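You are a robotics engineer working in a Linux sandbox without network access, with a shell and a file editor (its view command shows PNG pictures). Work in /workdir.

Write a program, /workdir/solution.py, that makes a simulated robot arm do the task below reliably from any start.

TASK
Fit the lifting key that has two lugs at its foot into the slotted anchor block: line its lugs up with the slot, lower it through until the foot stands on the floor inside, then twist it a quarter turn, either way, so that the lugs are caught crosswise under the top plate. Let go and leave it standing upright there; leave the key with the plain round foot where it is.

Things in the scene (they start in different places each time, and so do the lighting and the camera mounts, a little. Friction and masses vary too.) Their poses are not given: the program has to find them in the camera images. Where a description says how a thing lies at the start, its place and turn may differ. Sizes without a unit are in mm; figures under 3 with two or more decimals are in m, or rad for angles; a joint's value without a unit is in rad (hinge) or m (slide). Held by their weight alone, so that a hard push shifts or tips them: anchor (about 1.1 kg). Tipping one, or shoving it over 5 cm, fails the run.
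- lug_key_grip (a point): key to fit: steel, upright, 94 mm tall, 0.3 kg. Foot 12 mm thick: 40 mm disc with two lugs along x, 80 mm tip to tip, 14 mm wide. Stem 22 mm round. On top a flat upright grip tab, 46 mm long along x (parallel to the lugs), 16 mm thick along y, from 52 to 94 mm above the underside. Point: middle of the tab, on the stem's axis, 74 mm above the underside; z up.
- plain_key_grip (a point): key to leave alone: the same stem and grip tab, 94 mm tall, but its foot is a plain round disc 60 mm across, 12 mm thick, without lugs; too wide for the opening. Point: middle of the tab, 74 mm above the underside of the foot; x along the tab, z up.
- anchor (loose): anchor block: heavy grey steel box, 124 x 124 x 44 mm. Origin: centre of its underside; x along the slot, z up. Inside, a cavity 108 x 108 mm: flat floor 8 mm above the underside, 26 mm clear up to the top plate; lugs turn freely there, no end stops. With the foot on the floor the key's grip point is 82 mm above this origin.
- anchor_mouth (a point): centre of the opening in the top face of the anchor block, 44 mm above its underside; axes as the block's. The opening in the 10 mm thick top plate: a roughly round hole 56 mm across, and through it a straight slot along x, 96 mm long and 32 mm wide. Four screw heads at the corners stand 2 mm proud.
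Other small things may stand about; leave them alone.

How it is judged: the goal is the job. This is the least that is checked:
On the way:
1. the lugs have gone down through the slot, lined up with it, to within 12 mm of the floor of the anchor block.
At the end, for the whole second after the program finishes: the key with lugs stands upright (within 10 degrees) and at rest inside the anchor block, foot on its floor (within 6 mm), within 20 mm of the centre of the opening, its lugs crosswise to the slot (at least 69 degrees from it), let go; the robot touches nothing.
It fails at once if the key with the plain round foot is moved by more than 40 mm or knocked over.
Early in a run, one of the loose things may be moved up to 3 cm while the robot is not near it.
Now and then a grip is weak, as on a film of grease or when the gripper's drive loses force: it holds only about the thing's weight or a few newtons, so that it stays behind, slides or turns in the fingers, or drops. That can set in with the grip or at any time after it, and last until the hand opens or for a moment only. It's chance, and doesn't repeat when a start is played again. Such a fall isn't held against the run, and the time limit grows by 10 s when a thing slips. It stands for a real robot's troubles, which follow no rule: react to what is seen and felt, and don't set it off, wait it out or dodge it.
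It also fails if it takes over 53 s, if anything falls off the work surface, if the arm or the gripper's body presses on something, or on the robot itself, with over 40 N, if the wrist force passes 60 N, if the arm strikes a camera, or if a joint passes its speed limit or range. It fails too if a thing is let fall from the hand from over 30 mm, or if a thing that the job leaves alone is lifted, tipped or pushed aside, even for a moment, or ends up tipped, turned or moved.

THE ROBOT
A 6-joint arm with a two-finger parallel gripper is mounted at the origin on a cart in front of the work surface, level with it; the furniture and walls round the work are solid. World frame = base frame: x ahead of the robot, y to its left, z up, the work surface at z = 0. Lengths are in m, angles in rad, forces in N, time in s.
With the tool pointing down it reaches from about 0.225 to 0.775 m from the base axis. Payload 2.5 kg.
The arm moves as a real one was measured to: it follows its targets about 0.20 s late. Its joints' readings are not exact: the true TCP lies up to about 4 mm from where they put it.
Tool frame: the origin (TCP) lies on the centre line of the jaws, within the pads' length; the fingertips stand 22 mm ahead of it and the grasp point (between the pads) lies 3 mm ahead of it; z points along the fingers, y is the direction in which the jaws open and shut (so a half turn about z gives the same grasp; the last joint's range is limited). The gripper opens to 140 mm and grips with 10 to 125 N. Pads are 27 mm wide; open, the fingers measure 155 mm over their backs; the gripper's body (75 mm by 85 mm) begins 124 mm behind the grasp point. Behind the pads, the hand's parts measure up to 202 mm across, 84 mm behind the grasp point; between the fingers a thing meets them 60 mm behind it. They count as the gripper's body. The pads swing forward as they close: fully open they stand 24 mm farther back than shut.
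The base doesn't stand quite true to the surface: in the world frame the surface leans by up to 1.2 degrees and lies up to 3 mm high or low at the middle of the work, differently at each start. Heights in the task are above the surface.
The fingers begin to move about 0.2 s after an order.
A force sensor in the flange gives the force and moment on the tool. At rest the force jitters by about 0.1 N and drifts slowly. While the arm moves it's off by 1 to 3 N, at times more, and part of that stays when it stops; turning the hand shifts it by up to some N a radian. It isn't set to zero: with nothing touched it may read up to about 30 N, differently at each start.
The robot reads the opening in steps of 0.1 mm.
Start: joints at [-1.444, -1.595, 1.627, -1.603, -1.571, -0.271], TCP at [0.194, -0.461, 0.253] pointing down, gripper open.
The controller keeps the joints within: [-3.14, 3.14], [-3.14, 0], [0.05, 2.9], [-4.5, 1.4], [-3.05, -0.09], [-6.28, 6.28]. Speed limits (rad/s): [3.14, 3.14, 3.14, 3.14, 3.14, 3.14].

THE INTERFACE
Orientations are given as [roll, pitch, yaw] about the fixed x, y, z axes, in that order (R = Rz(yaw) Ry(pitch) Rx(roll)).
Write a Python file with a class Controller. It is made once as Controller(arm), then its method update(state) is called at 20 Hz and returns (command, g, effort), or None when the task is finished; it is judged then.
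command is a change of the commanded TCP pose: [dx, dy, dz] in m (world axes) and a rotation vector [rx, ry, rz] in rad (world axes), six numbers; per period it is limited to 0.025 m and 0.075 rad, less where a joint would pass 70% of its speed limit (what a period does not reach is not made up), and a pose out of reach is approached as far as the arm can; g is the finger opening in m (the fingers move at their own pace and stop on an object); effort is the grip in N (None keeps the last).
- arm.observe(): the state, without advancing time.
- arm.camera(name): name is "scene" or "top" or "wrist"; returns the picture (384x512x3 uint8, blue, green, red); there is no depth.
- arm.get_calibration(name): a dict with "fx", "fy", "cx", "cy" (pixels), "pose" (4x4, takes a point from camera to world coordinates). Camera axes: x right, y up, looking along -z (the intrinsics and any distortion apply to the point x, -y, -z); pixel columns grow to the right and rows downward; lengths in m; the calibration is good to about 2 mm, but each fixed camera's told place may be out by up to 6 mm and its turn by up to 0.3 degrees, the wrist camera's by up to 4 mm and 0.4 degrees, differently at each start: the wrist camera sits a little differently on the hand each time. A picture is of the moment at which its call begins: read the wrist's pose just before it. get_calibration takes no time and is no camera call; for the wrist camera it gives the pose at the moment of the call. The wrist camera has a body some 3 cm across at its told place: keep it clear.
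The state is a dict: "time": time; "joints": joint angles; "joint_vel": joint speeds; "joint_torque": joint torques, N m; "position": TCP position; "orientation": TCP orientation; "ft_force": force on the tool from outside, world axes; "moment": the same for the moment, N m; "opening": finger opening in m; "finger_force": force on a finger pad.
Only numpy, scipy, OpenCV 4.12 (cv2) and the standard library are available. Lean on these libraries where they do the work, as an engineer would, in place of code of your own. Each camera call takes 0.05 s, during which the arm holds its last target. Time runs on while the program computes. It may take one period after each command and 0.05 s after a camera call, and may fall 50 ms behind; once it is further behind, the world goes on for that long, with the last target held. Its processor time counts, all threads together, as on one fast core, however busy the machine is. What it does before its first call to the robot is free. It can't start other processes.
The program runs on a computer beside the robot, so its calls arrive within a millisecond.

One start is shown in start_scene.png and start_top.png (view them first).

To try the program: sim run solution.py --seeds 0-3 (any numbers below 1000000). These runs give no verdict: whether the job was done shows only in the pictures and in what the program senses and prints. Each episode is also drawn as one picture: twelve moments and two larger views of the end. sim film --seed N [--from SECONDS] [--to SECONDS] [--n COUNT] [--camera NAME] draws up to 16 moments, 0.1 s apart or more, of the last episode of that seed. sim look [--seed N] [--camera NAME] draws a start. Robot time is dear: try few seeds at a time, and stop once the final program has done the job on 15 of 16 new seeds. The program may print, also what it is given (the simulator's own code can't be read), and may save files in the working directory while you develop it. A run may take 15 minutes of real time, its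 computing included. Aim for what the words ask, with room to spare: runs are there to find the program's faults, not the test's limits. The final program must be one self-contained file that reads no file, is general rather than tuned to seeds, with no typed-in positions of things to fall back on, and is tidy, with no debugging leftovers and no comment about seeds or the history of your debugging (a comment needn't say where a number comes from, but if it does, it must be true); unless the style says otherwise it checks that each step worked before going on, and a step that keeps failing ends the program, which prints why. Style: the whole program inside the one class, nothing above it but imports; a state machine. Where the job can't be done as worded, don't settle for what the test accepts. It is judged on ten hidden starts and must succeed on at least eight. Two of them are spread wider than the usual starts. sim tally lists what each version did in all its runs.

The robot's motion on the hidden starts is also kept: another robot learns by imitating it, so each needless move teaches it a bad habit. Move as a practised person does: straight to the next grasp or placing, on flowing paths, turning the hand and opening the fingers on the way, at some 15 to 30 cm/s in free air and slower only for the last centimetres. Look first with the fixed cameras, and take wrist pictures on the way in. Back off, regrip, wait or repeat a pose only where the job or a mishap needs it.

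View /workdir/start_scene.png

View /workdir/start_top.png

```bash
cd /workdir; ls -la; sim --help; nproc; python3 -c "import cv2,scipy,numpy;print(cv2.__version__,scipy.__version__,numpy.__version__)"
```

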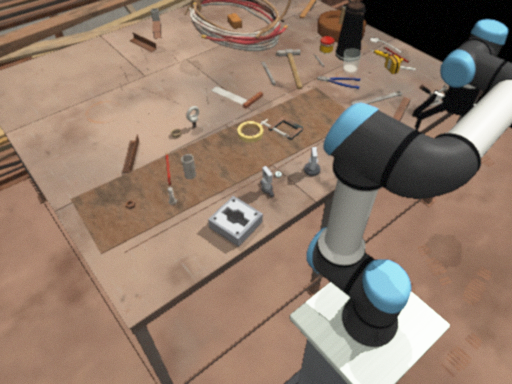

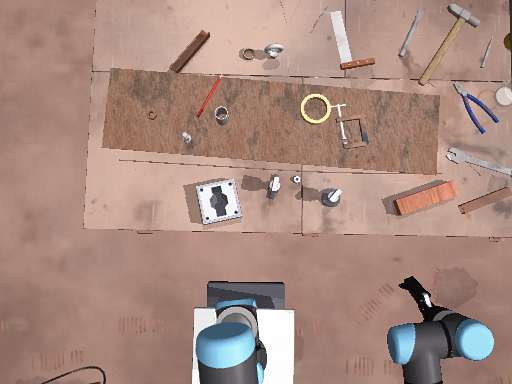

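```text
total 628
drwxr-xr-x  3 agent agent   4096 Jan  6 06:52 .
drwxr-xr-x 23 root  root    4096 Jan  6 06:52 ..
drwxr-xr-x  2 agent agent   4096 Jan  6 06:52 pics
-rw-r--r--  1 agent agent 333220 Jan  1  1970 start_scene.png
-rw-r--r--  1 agent agent 292269 Jan  1  1970 start_top.png
usage: sim [-h] {run,look,film,tally} ...

positional arguments:
  {run,look,film,tally}

options:
  -h, --help            show this help message and exit
4
4.12.0 1.16.1 2.3.5
```

```bash
cd /workdir; for c in run look film tally; do sim $c --help; done; mkdir -p d; cat > probe.py <<'E'
import numpy as np, cv2, pickle, time, glob
class Controller:
    def __init__(s, arm):
        s.arm=arm
    def update(s, st):
        a=s.arm; out={'st':st}
        for n in ['top','scene','wrist']:
            out[n]=(a.get_calibration(n),a.camera(n))
            print(n,out[n][0])
        print(st)
        pickle.dump(out,open('/workdir/d/start_%d.pkl'%len(glob.glob('/workdir/d/start_*')),'wb'))
        return None
E
sim run probe.py --seeds 0; ls d pics
```

```text
usage: sim run [-h] [--seeds SEEDS] [--film] program

positional arguments:
  program

options:
  -h, --help     show this help message and exit
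  --seeds SEEDS
  --film
usage: sim look [-h] [--seed SEED] [--camera CAMERA]

options:
  -h, --help       show this help message and exit
  --seed SEED
  --camera CAMERA
usage: sim film [-h] [--seed SEED] [--from START] [--to STOP] [--n N]
                [--camera CAMERA]

options:
  -h, --help       show this help message and exit
  --seed SEED
  --from START
  --to STOP
  --n N
  --camera CAMERA
usage: sim tally [-h] [program]

positional arguments:
  program

options:
  -h, --help  show this help message and exit
seed 0: ran (1.45 s)
  peaks (forces smoothed over 0.04 s; joint_speed as a share of its limit): {'wrist_N': 0.03, 'joint_speed': 0.0}
  printed:
    top {'fx': 493.601168832801, 'fy': 493.601168832801, 'cx': 259.5675902300056, 'cy': 187.44542889190168, 'pose': array([[ 0.00266468,  0.9952739 , -0.09707097,  0.37421037],
           [-0.99995131,  0.00172969, -0.00971496, -0.01965082],
           [-0.00950114,  0.09709213,  0.99523005,  1.57427612],
           [ 0.        ,  0.        ,  0.        ,  1.        ]])}
    scene {'fx': 429.05016819048495, 'fy': 429.05016819048495, 'cx': 258.89610237996635, 'cy': 184.84289437946467, 'pose': array([[-0.6688157 ,  0.55268038, -0.49722224, -0.19388918],
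           [-0.74295969, -0.5206406 ,  0.42064743,  0.54006001],
           [-0.0263905 ,  0.65075169,  0.75883185,  1.10970849],
           [ 0.        ,  0.        ,  0.        ,  1.        ]])}
    wrist {'fx': 370.5398398830223, 'fy': 370.5398398830223, 'cx': 253.56396004743263, 'cy': 191.9068054389447, 'pose': array([[-9.21740662e-01,  3.77577718e-01,  8.84828714e-02,
             2.37449664e-01],
           [-3.87806571e-01, -8.97700654e-01, -2.09140143e-01,
            -5.24671420e-01],
           [ 4.64473294e-04, -2.27087213e-01,  9.73874315e-01,
             4.54079847e-01],
           [ 0.00000000e+00,  0.00000000e+00,  0.00000000e+00,
             1.00000000e+00]])}
    {'time': 0.0, 'joints': array([-1.44432 , -1.594512,  1.627248, -1.603488, -1.5708  , -0.271356]), 'joint_vel': array([ 0.00181522, -0.00079366, -0.0032665 , -0.00098104, -0.00269246,
           -0.00076425]), 'joint_torque': array([-1.71667564e-01, -2.20823826e+01, -2.37245723e+01, -2.68681596e+00,
            2.54854009e-04,  1.26225426e-02]), 'position': array([ 0.19368954, -0.46094741,  0.25317984]), 'orientation': array([-3.14158431e+00,  4.36893619e-05, -1.17296400e+00]), 'ft_force': array([  6.29094841,  11.93475565, -19.98073517]), 'moment': array([ 0.38037601, -0.02101074,  0.10772364]), 'finger_force': 0.0, 'opening': 0.13999999999999999}
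1 run
d:
start_0.pkl

pics:
```

```bash
cd /workdir; for s in 0 1 2 3 4 5 6 7; do sim look --seed $s --camera top; done; sim look --seed 0 --camera wrist; ls -la pics
```

```text
picture: /workdir/pics/look_1.png
picture: /workdir/pics/look_2.png
picture: /workdir/pics/look_3.png
picture: /workdir/pics/look_4.png
picture: /workdir/pics/look_5.png
picture: /workdir/pics/look_6.png
picture: /workdir/pics/look_7.png
picture: /workdir/pics/look_8.png
picture: /workdir/pics/look_9.png
total 2540
drwxr-xr-x 2 agent agent   4096 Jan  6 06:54 .
drwxr-xr-x 4 agent agent   4096 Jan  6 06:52 ..
-rw-r--r-- 1 agent agent 291463 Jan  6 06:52 look_1.png
-rw-r--r-- 1 agent agent 292786 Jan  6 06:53 look_2.png
-rw-r--r-- 1 agent agent 293801 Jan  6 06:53 look_3.png
-rw-r--r-- 1 agent agent 290841 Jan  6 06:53 look_4.png
-rw-r--r-- 1 agent agent 290405 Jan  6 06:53 look_5.png
-rw-r--r-- 1 agent agent 291426 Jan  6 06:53 look_6.png
-rw-r--r-- 1 agent agent 286535 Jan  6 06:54 look_7.png
-rw-r--r-- 1 agent agent 292059 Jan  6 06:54 look_8.png
-rw-r--r-- 1 agent agent 243182 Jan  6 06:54 look_9.png
```

```bash
cd /workdir; python3 -c "
import cv2,numpy as np
ims=[cv2.imread(f'pics/look_{i}.png') for i in range(1,10)]
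print(ims[0].shape)
cv2.imwrite('d/m.png',np.vstack([np.hstack(ims[i:i+3]) for i in (0,3,6)]))
c=[cv2.resize(i[110:260,150:380],None,fx=3,fy=3,interpolation=cv2.INTER_CUBIC) for i in ims[:8]]
cv2.imwrite('d/m2.png',np.vstack([np.hstack(c[i:i+2]) for i in (0,2,4,6)]))
"
```

View /workdir/d/m.png

View /workdir/d/m2.png

```text
(384, 512, 3)
```

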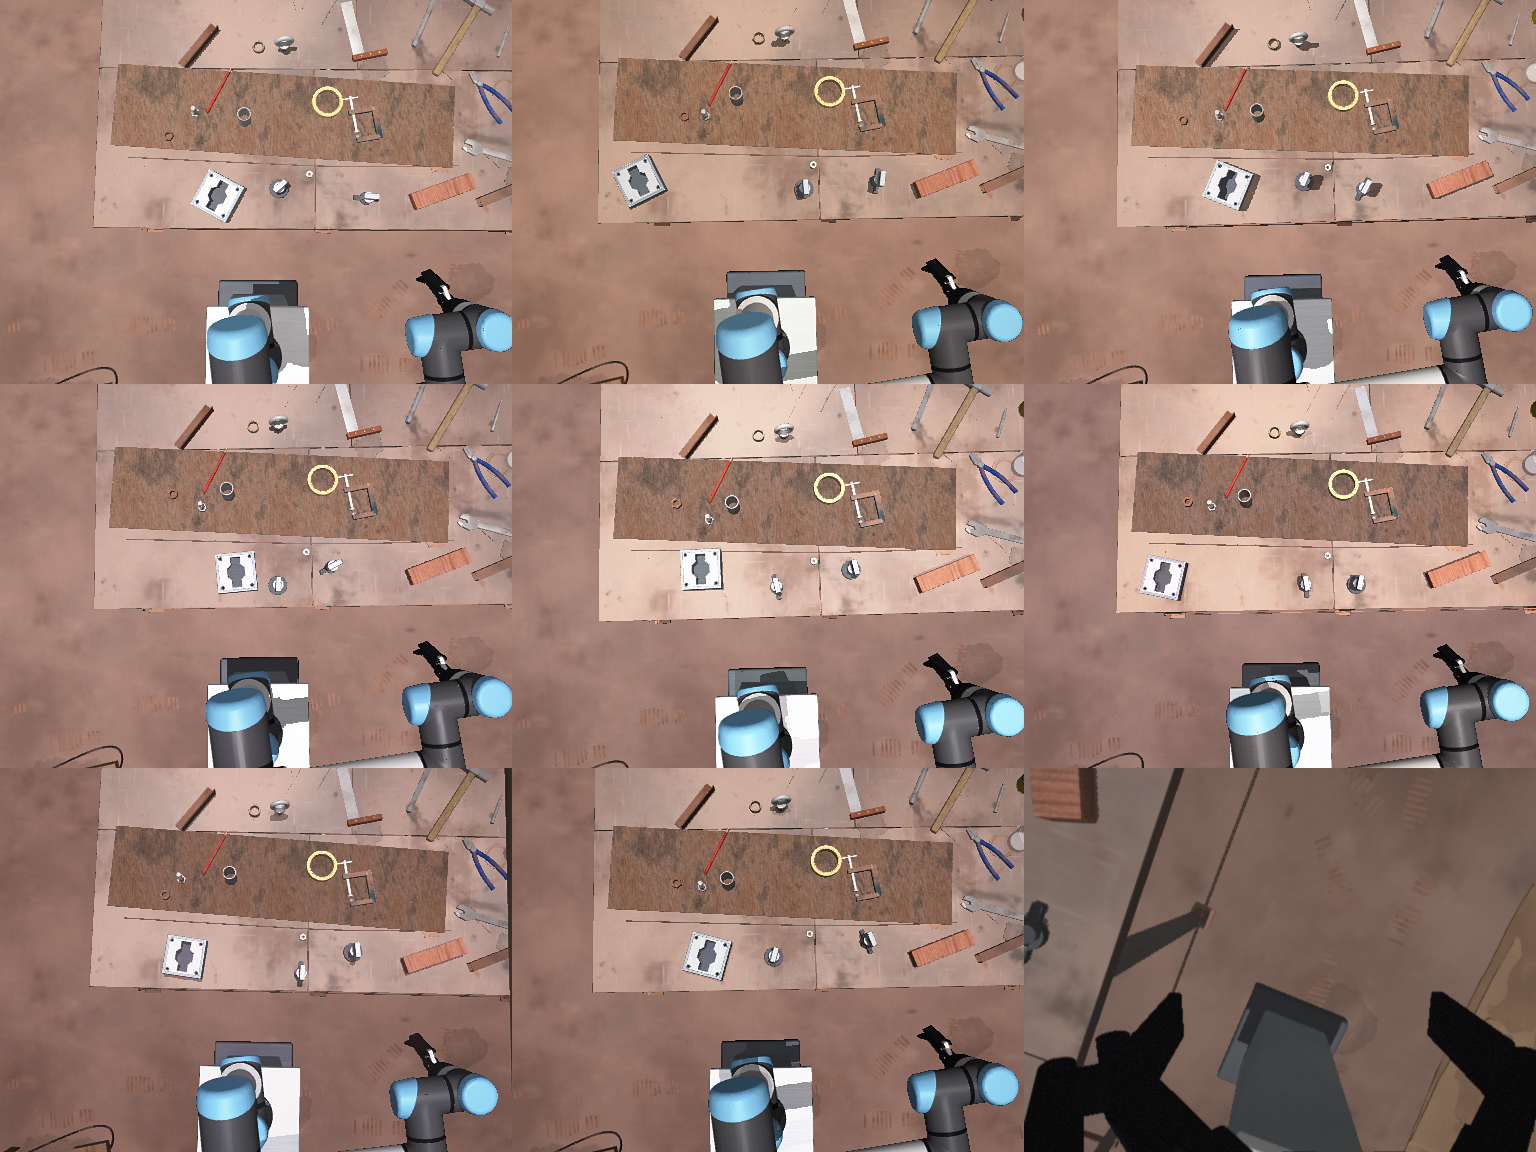

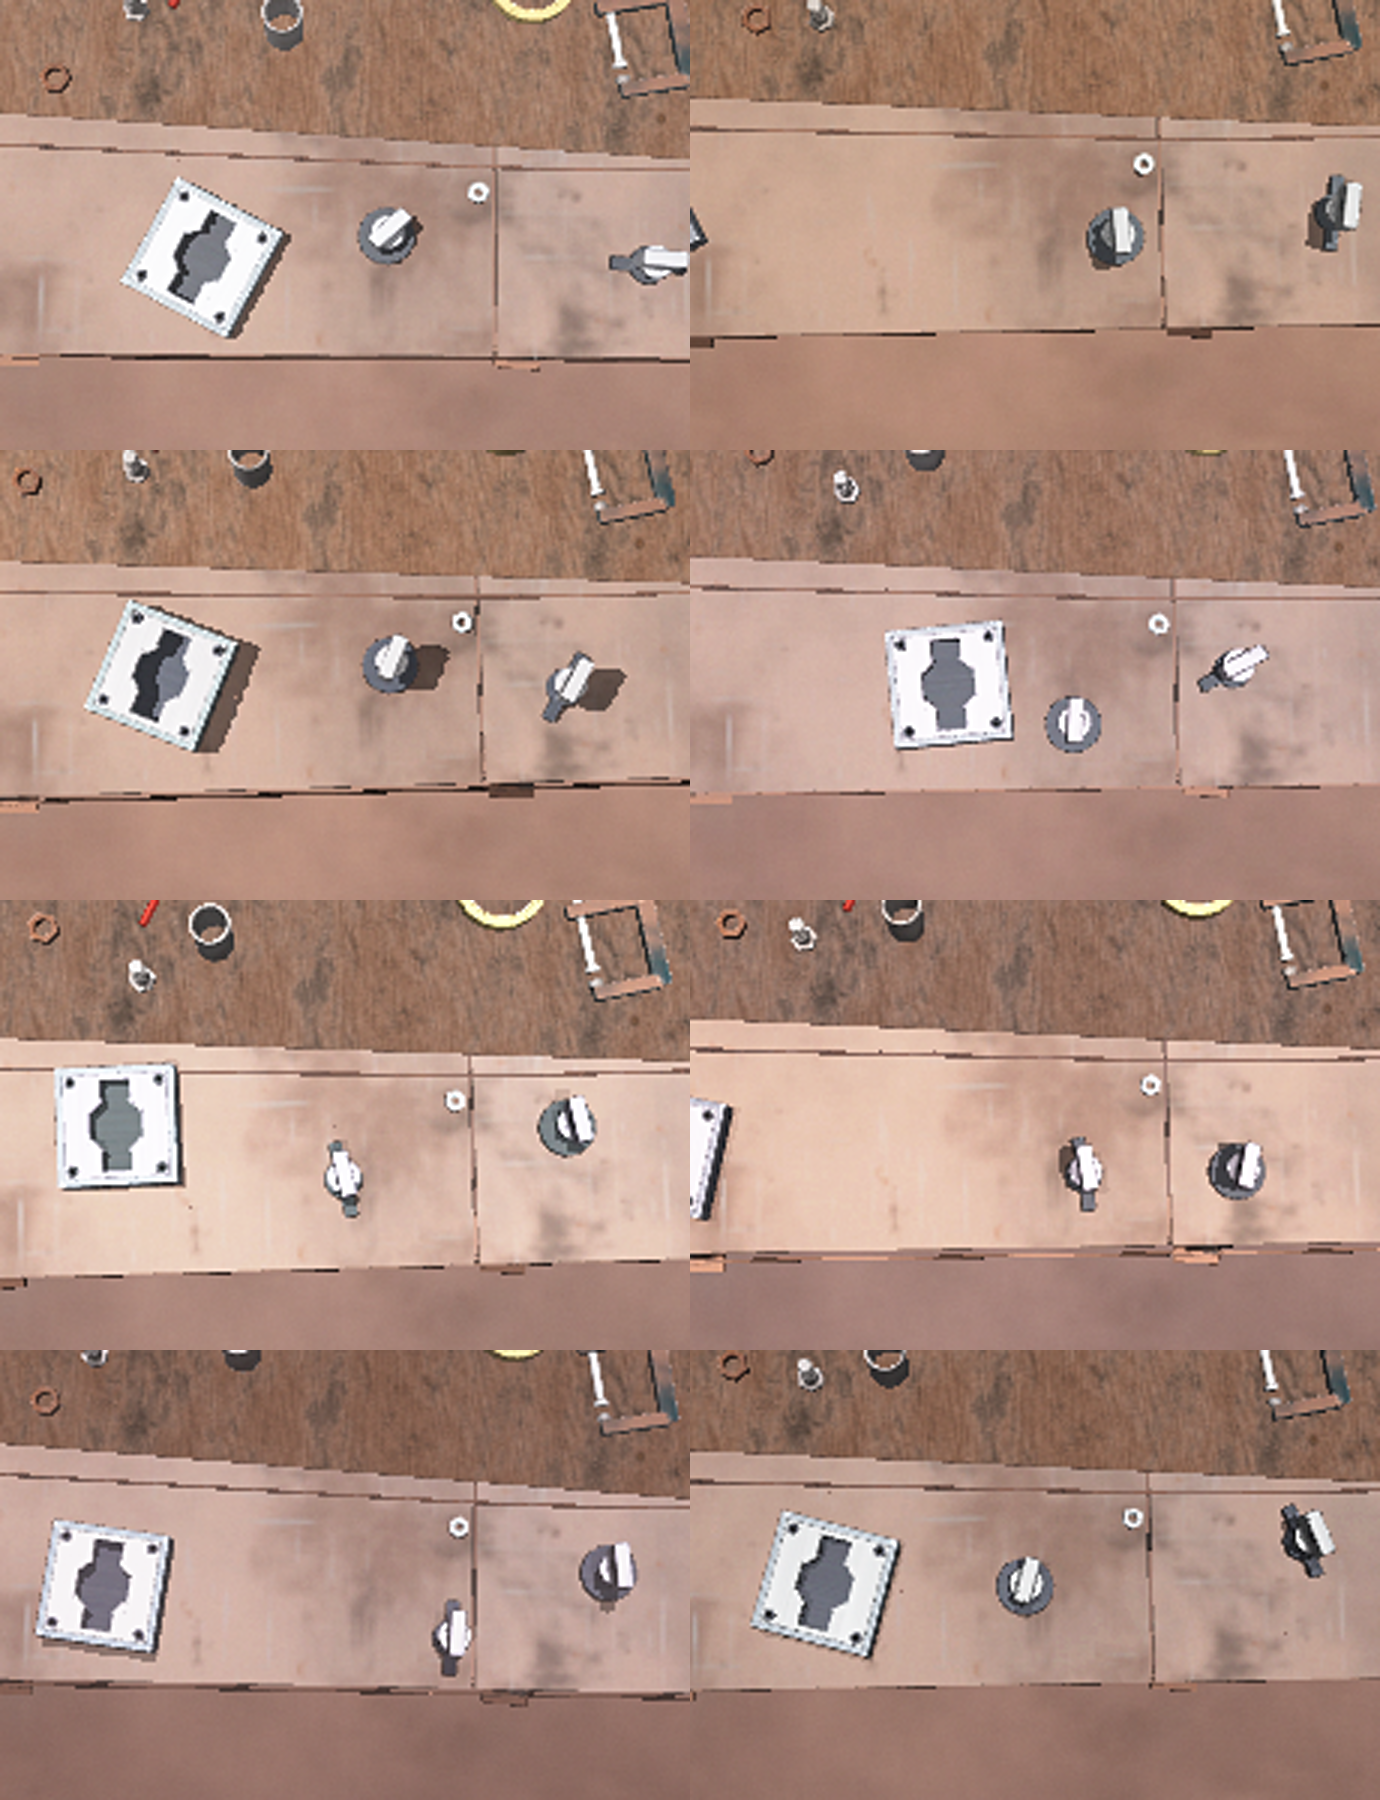

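```bash
cd /workdir; python3 -c "
import cv2,numpy as np,pickle
o=pickle.load(open('d/start_0.pkl','rb'))
a=np.hstack([o[n][1] for n in ['top','scene','wrist']])
b=np.hstack([cv2.resize(o['top'][1][140:236,175:400],(768,328),interpolation=cv2.INTER_CUBIC),cv2.resize(o['scene'][1][130:250,170:400],(768,328),interpolation=cv2.INTER_CUBIC)])
cv2.imwrite('d/m.png',np.vstack([a,b]))
from scipy.spatial.transform import Rotation as R
st=o['st'];T=np.eye(4);T[:3,:3]=R.from_euler('xyz',st['orientation']).as_matrix();T[:3,3]=st['position']
print(np.round(np.linalg.inv(T)@o['wrist'][0]['pose'],4));print(T.round(3))
"
```

View /workdir/d/m.png

```text
[[ 4.000e-04  9.739e-01  2.270e-01  7.570e-02]
 [ 1.000e+00 -3.000e-04 -6.000e-04 -1.570e-02]
 [-5.000e-04  2.270e-01 -9.739e-01 -2.009e-01]
 [ 0.000e+00  0.000e+00  0.000e+00  1.000e+00]]
[[ 0.387 -0.922 -0.     0.194]
 [-0.922 -0.387  0.    -0.461]
 [-0.    -0.    -1.     0.253]
 [ 0.     0.     0.     1.   ]]
```

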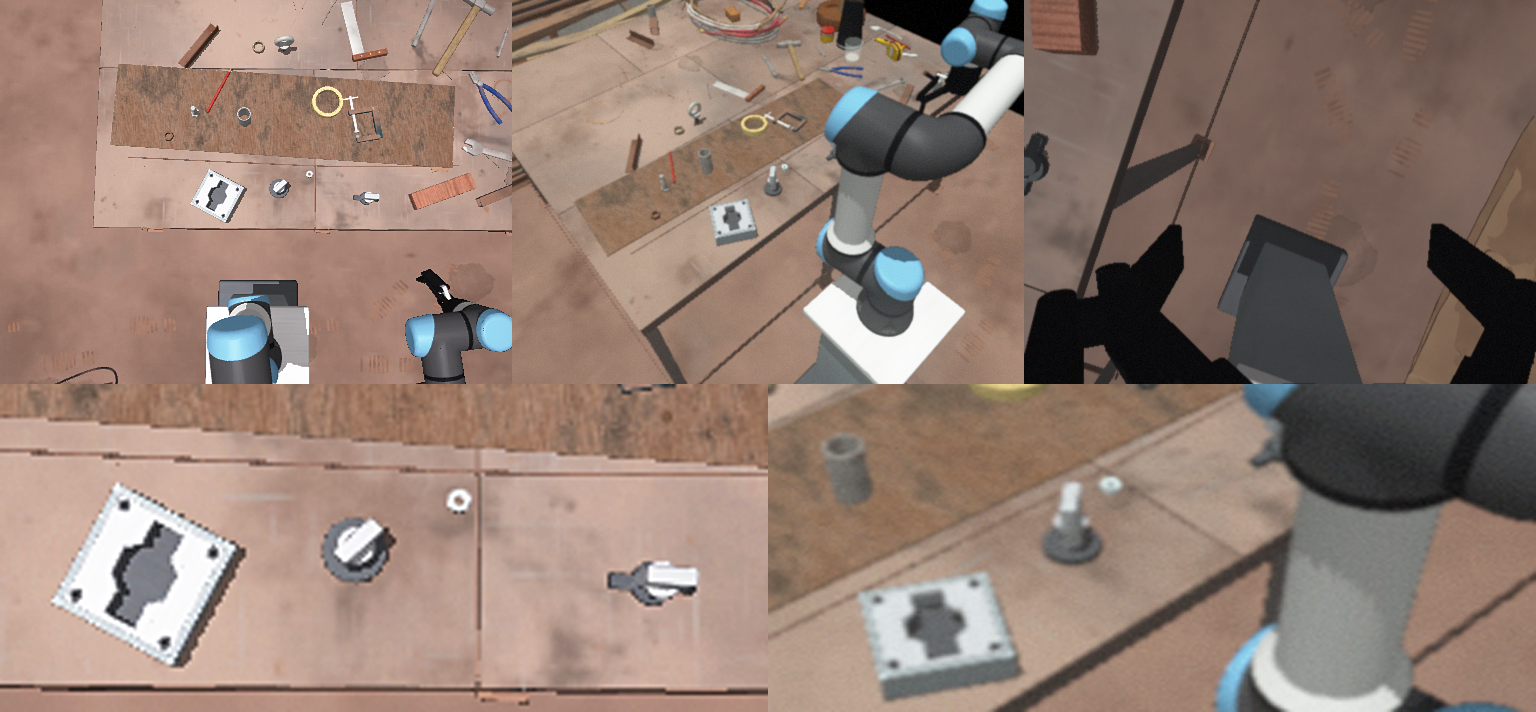

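```bash
cd /workdir; cat > u.py <<'E'
import numpy as np, cv2, pickle
def back(cal,uv,z):
    d=cal['pose'][:3,:3]@np.array([(uv[0]-cal['cx'])/cal['fx'],-(uv[1]-cal['cy'])/cal['fy'],-1]);o=cal['pose'][:3,3]
    return o+d*(z-o[2])/d[2]
E
python3 -c "
from u import *
o=pickle.load(open('d/start_0.pkl','rb'));c=o['top'][0]
f=lambda x,y:(175+(x+.5)*225/768-.5,140+(y-384+.5)*96/328-.5)
for n,p,z in [('tab0',(648,574),.094),('tab1',(697,576),.094),('lugtip',(608,580),.012),('plain',(355,550),.012),('ptab',(361,541),.094),('a0',(152,527),.044),('a1',(120,620),.044),('s',(123,504),.044),('s',(213,552),.044),('s',(165,642),.044),('s',(76,594),.044)]: print(n,back(c,f(*p),z).round(4))
"
```

```text
tab0 [ 0.4956 -0.3203  0.094 ]
tab1 [ 0.4939 -0.3633  0.094 ]
lugtip [ 0.4966 -0.2998  0.012 ]
plain [ 0.5242 -0.0651  0.012 ]
ptab [ 0.5243 -0.068   0.094 ]
a0 [0.5419 0.1214 0.044 ]
a1 [0.4568 0.1496 0.044 ]
s [0.563  0.1482 0.044 ]
s [0.5191 0.0654 0.044 ]
s [0.4369 0.1085 0.044 ]
s [0.4804 0.1901 0.044 ]
```

```bash
cd /workdir; cat > probe2.py <<'E'
import numpy as np, cv2, pickle
from scipy.spatial.transform import Rotation as R
class Controller:
    def __init__(s, arm):
        s.arm=arm; s.cmd=None; s.log=[]; s.pics=[]
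        k=[0.495,-0.341]; a=[0.4998,0.128]; ky=-1.606; ay=-0.47
        s.w=[(k+[0.20,ky],1.6,0.07,'p'),(k+[0.14,ky],.5,0.07,'p'),(k+[0.085,ky],.7,0.07,'p'),(k+[0.085,ky],.8,0.0,'p'),(k+[0.20,ky],.8,0.0,'p'),
             ([.5,0.03,0.20,ay],1.8,0,'p'),(a+[0.15,ay],.8,0,'p'),(a+[0.089,ay],1.2,0,'p'),(a+[0.089,ay+1.57],1.4,0,'p'),(a+[0.089,ay+1.57],.5,0.06,'p'),(a+[0.18,ay+1.57],.7,0.06,'p')]
        s.i=0;s.t0=None
    def update(s, st):
        s.log.append((st,None if s.cmd is None else s.cmd.copy(),s.i))
        if s.cmd is None: s.cmd=np.r_[st['position'],st['orientation'][2]]
        if s.t0 is None: s.t0=st['time']; s.p0=s.cmd.copy()
        g,T,op,_=s.w[s.i]
        u=np.clip((st['time']-s.t0+.05)/T,0,1); u=u*u*(3-2*u)
        d=s.p0+(np.array(g)-s.p0)*u-s.cmd
        d[3]=np.clip(d[3],-.075,.075); s.cmd=s.cmd+d
        if st['time']-s.t0>T+.4 or (s.i in(0,5) and len(s.log)%8==0):
            o=s.arm.observe();c=s.arm.get_calibration('wrist');s.pics.append((o,c,s.arm.camera('wrist')))
        if st['time']-s.t0>T+.4:
            s.i+=1;s.t0=None
            if s.i==len(s.w):
                pickle.dump((s.log,s.pics),open('/workdir/d/p2.pkl','wb'));return None
        return np.r_[d[:3],0,0,d[3]],op,60
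E
sim run probe2.py --seeds 0; python3 -c "
from u import *
log,p=pickle.load(open('d/p2.pkl','rb'));print(len(p))
ims=[x[2] for x in p]
while len(ims)%3: ims.append(ims[0]*0)
m=np.vstack([np.hstack(ims[i:i+3]) for i in range(0,len(ims),3)])
cv2.imwrite('d/m.png',m[:1536]);cv2.imwrite('d/m2.png',m[1536:])
np.set_printoptions(precision=4,suppress=True,linewidth=200)
for st,c,i in log[1::2]: print(i,round(st['time'],2),c,st['position'],st['orientation'][2].round(3),st['ft_force'].round(1),st['moment'].round(2),round(st['opening'],4),round(st['finger_force'],1))
"
```

View /workdir/d/m.png

View /workdir/d/m2.png

```text
seed 0: stopped at 12.06 s: the force at the wrist passed 60 N (12.06 s)
  peaks (forces smoothed over 0.04 s; joint_speed as a share of its limit): {'wrist_N': 62.17, 'joint_speed': 0.32}
seed 0 drawn, picture: /workdir/pics/film_2_0.png
1 run
Traceback (most recent call last):
  File "<string>", line 3, in <module>
    log,p=pickle.load(open('d/p2.pkl','rb'));print(len(p))
                      ~~~~^^^^^^^^^^^^^^^^^
FileNotFoundError: [Errno 2] No such file or directory: 'd/p2.pkl'
```

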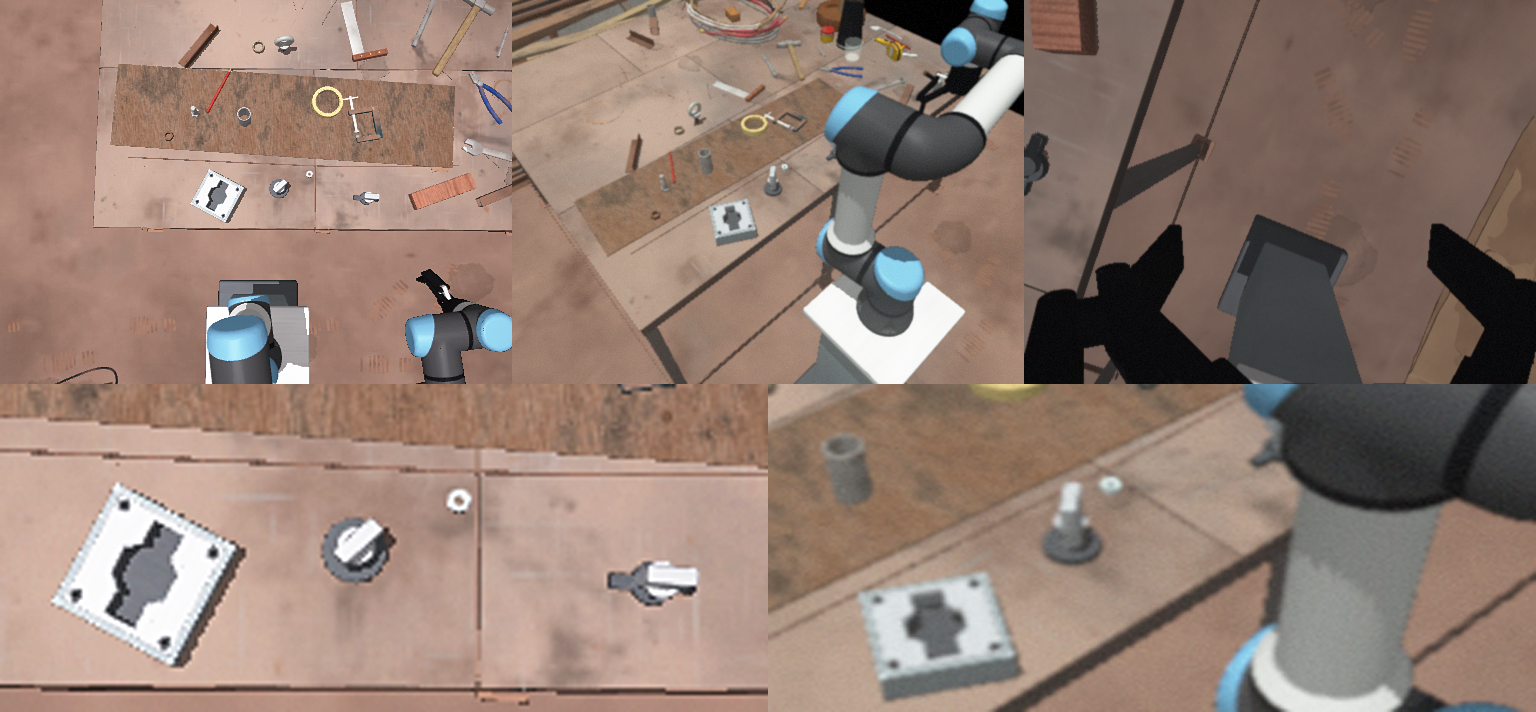

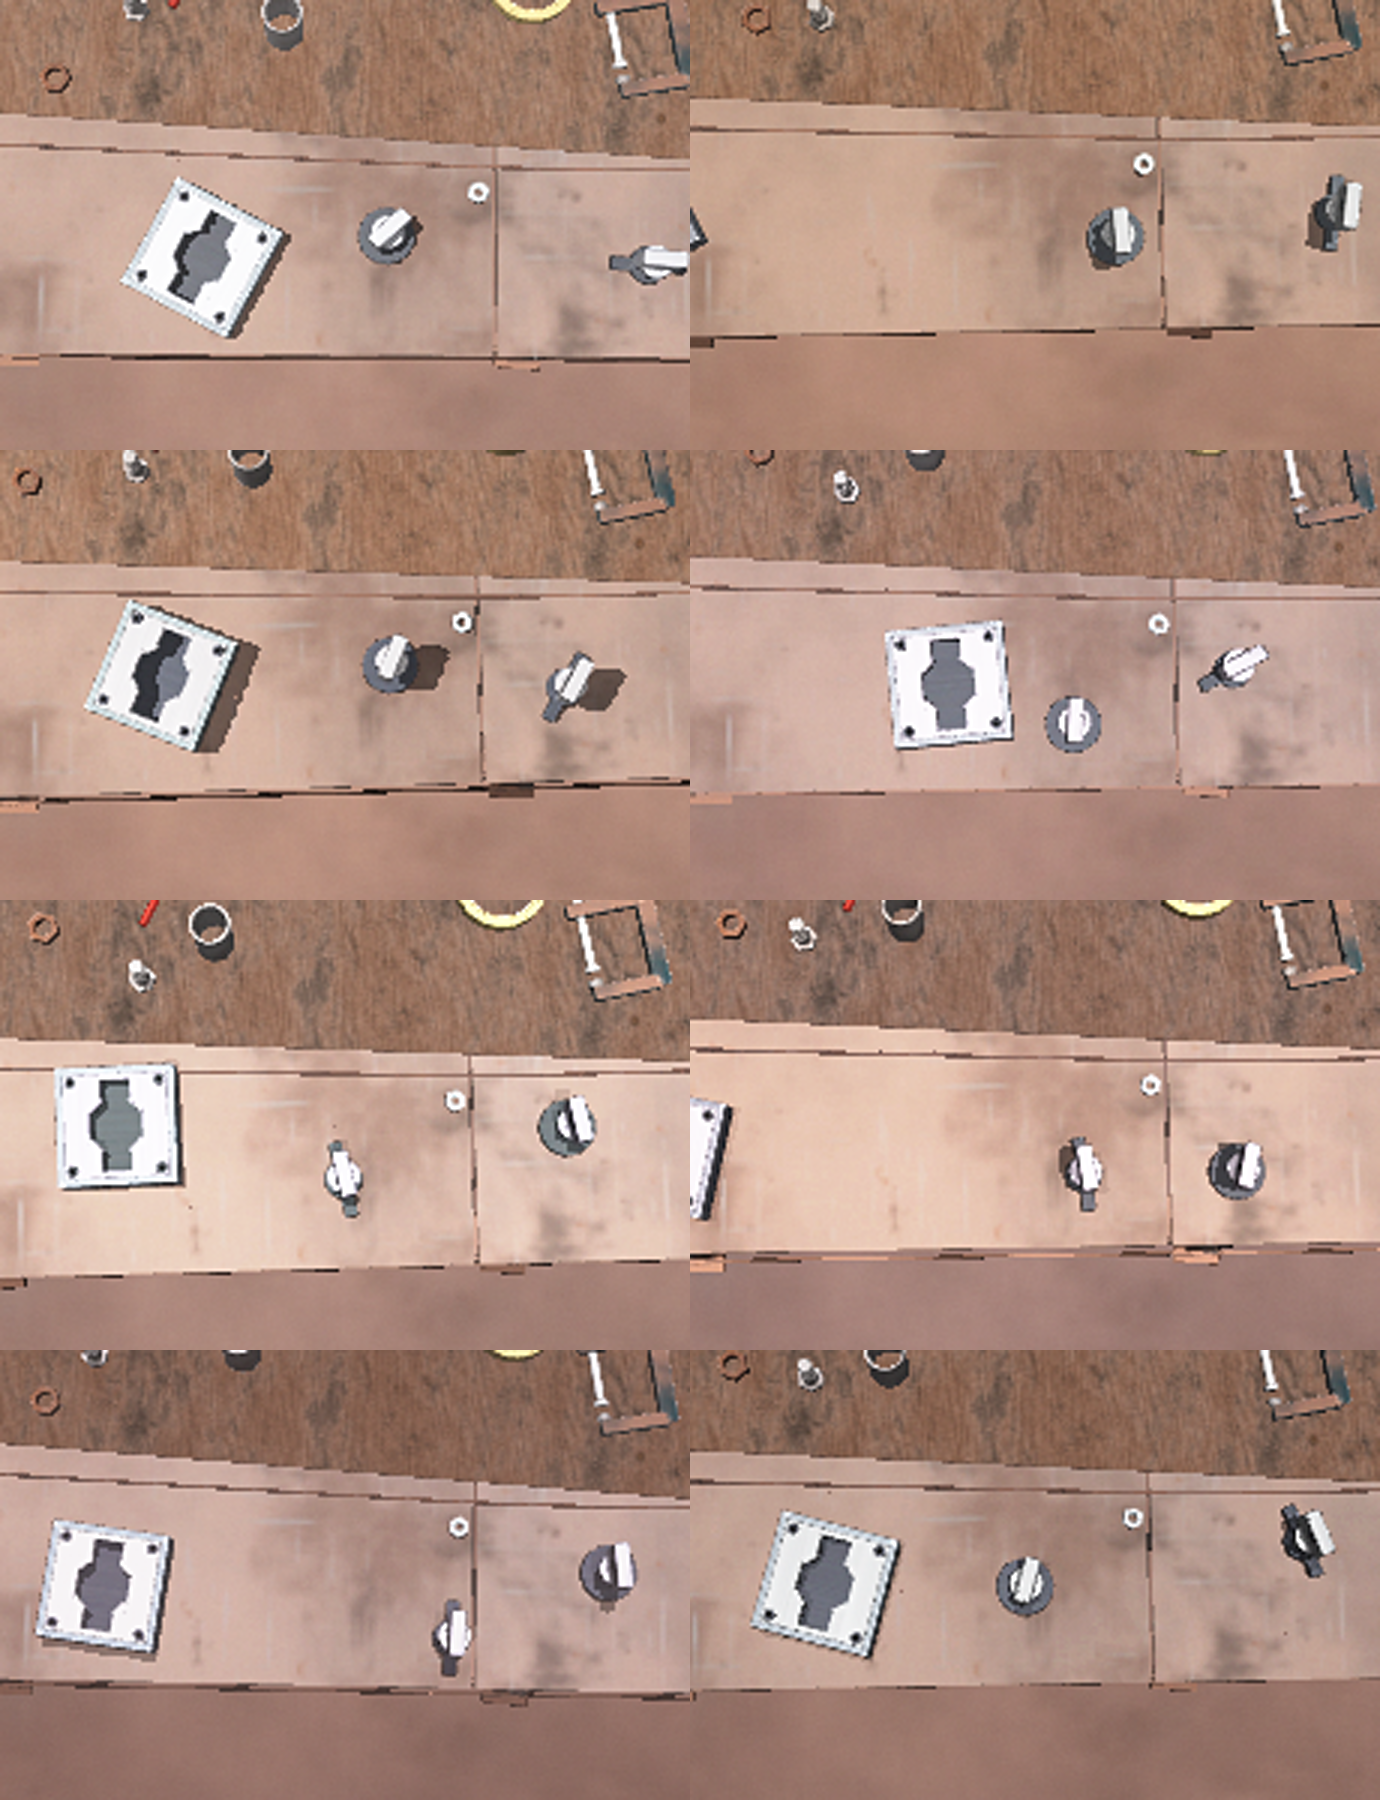

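View /workdir/pics/film_2_0.png

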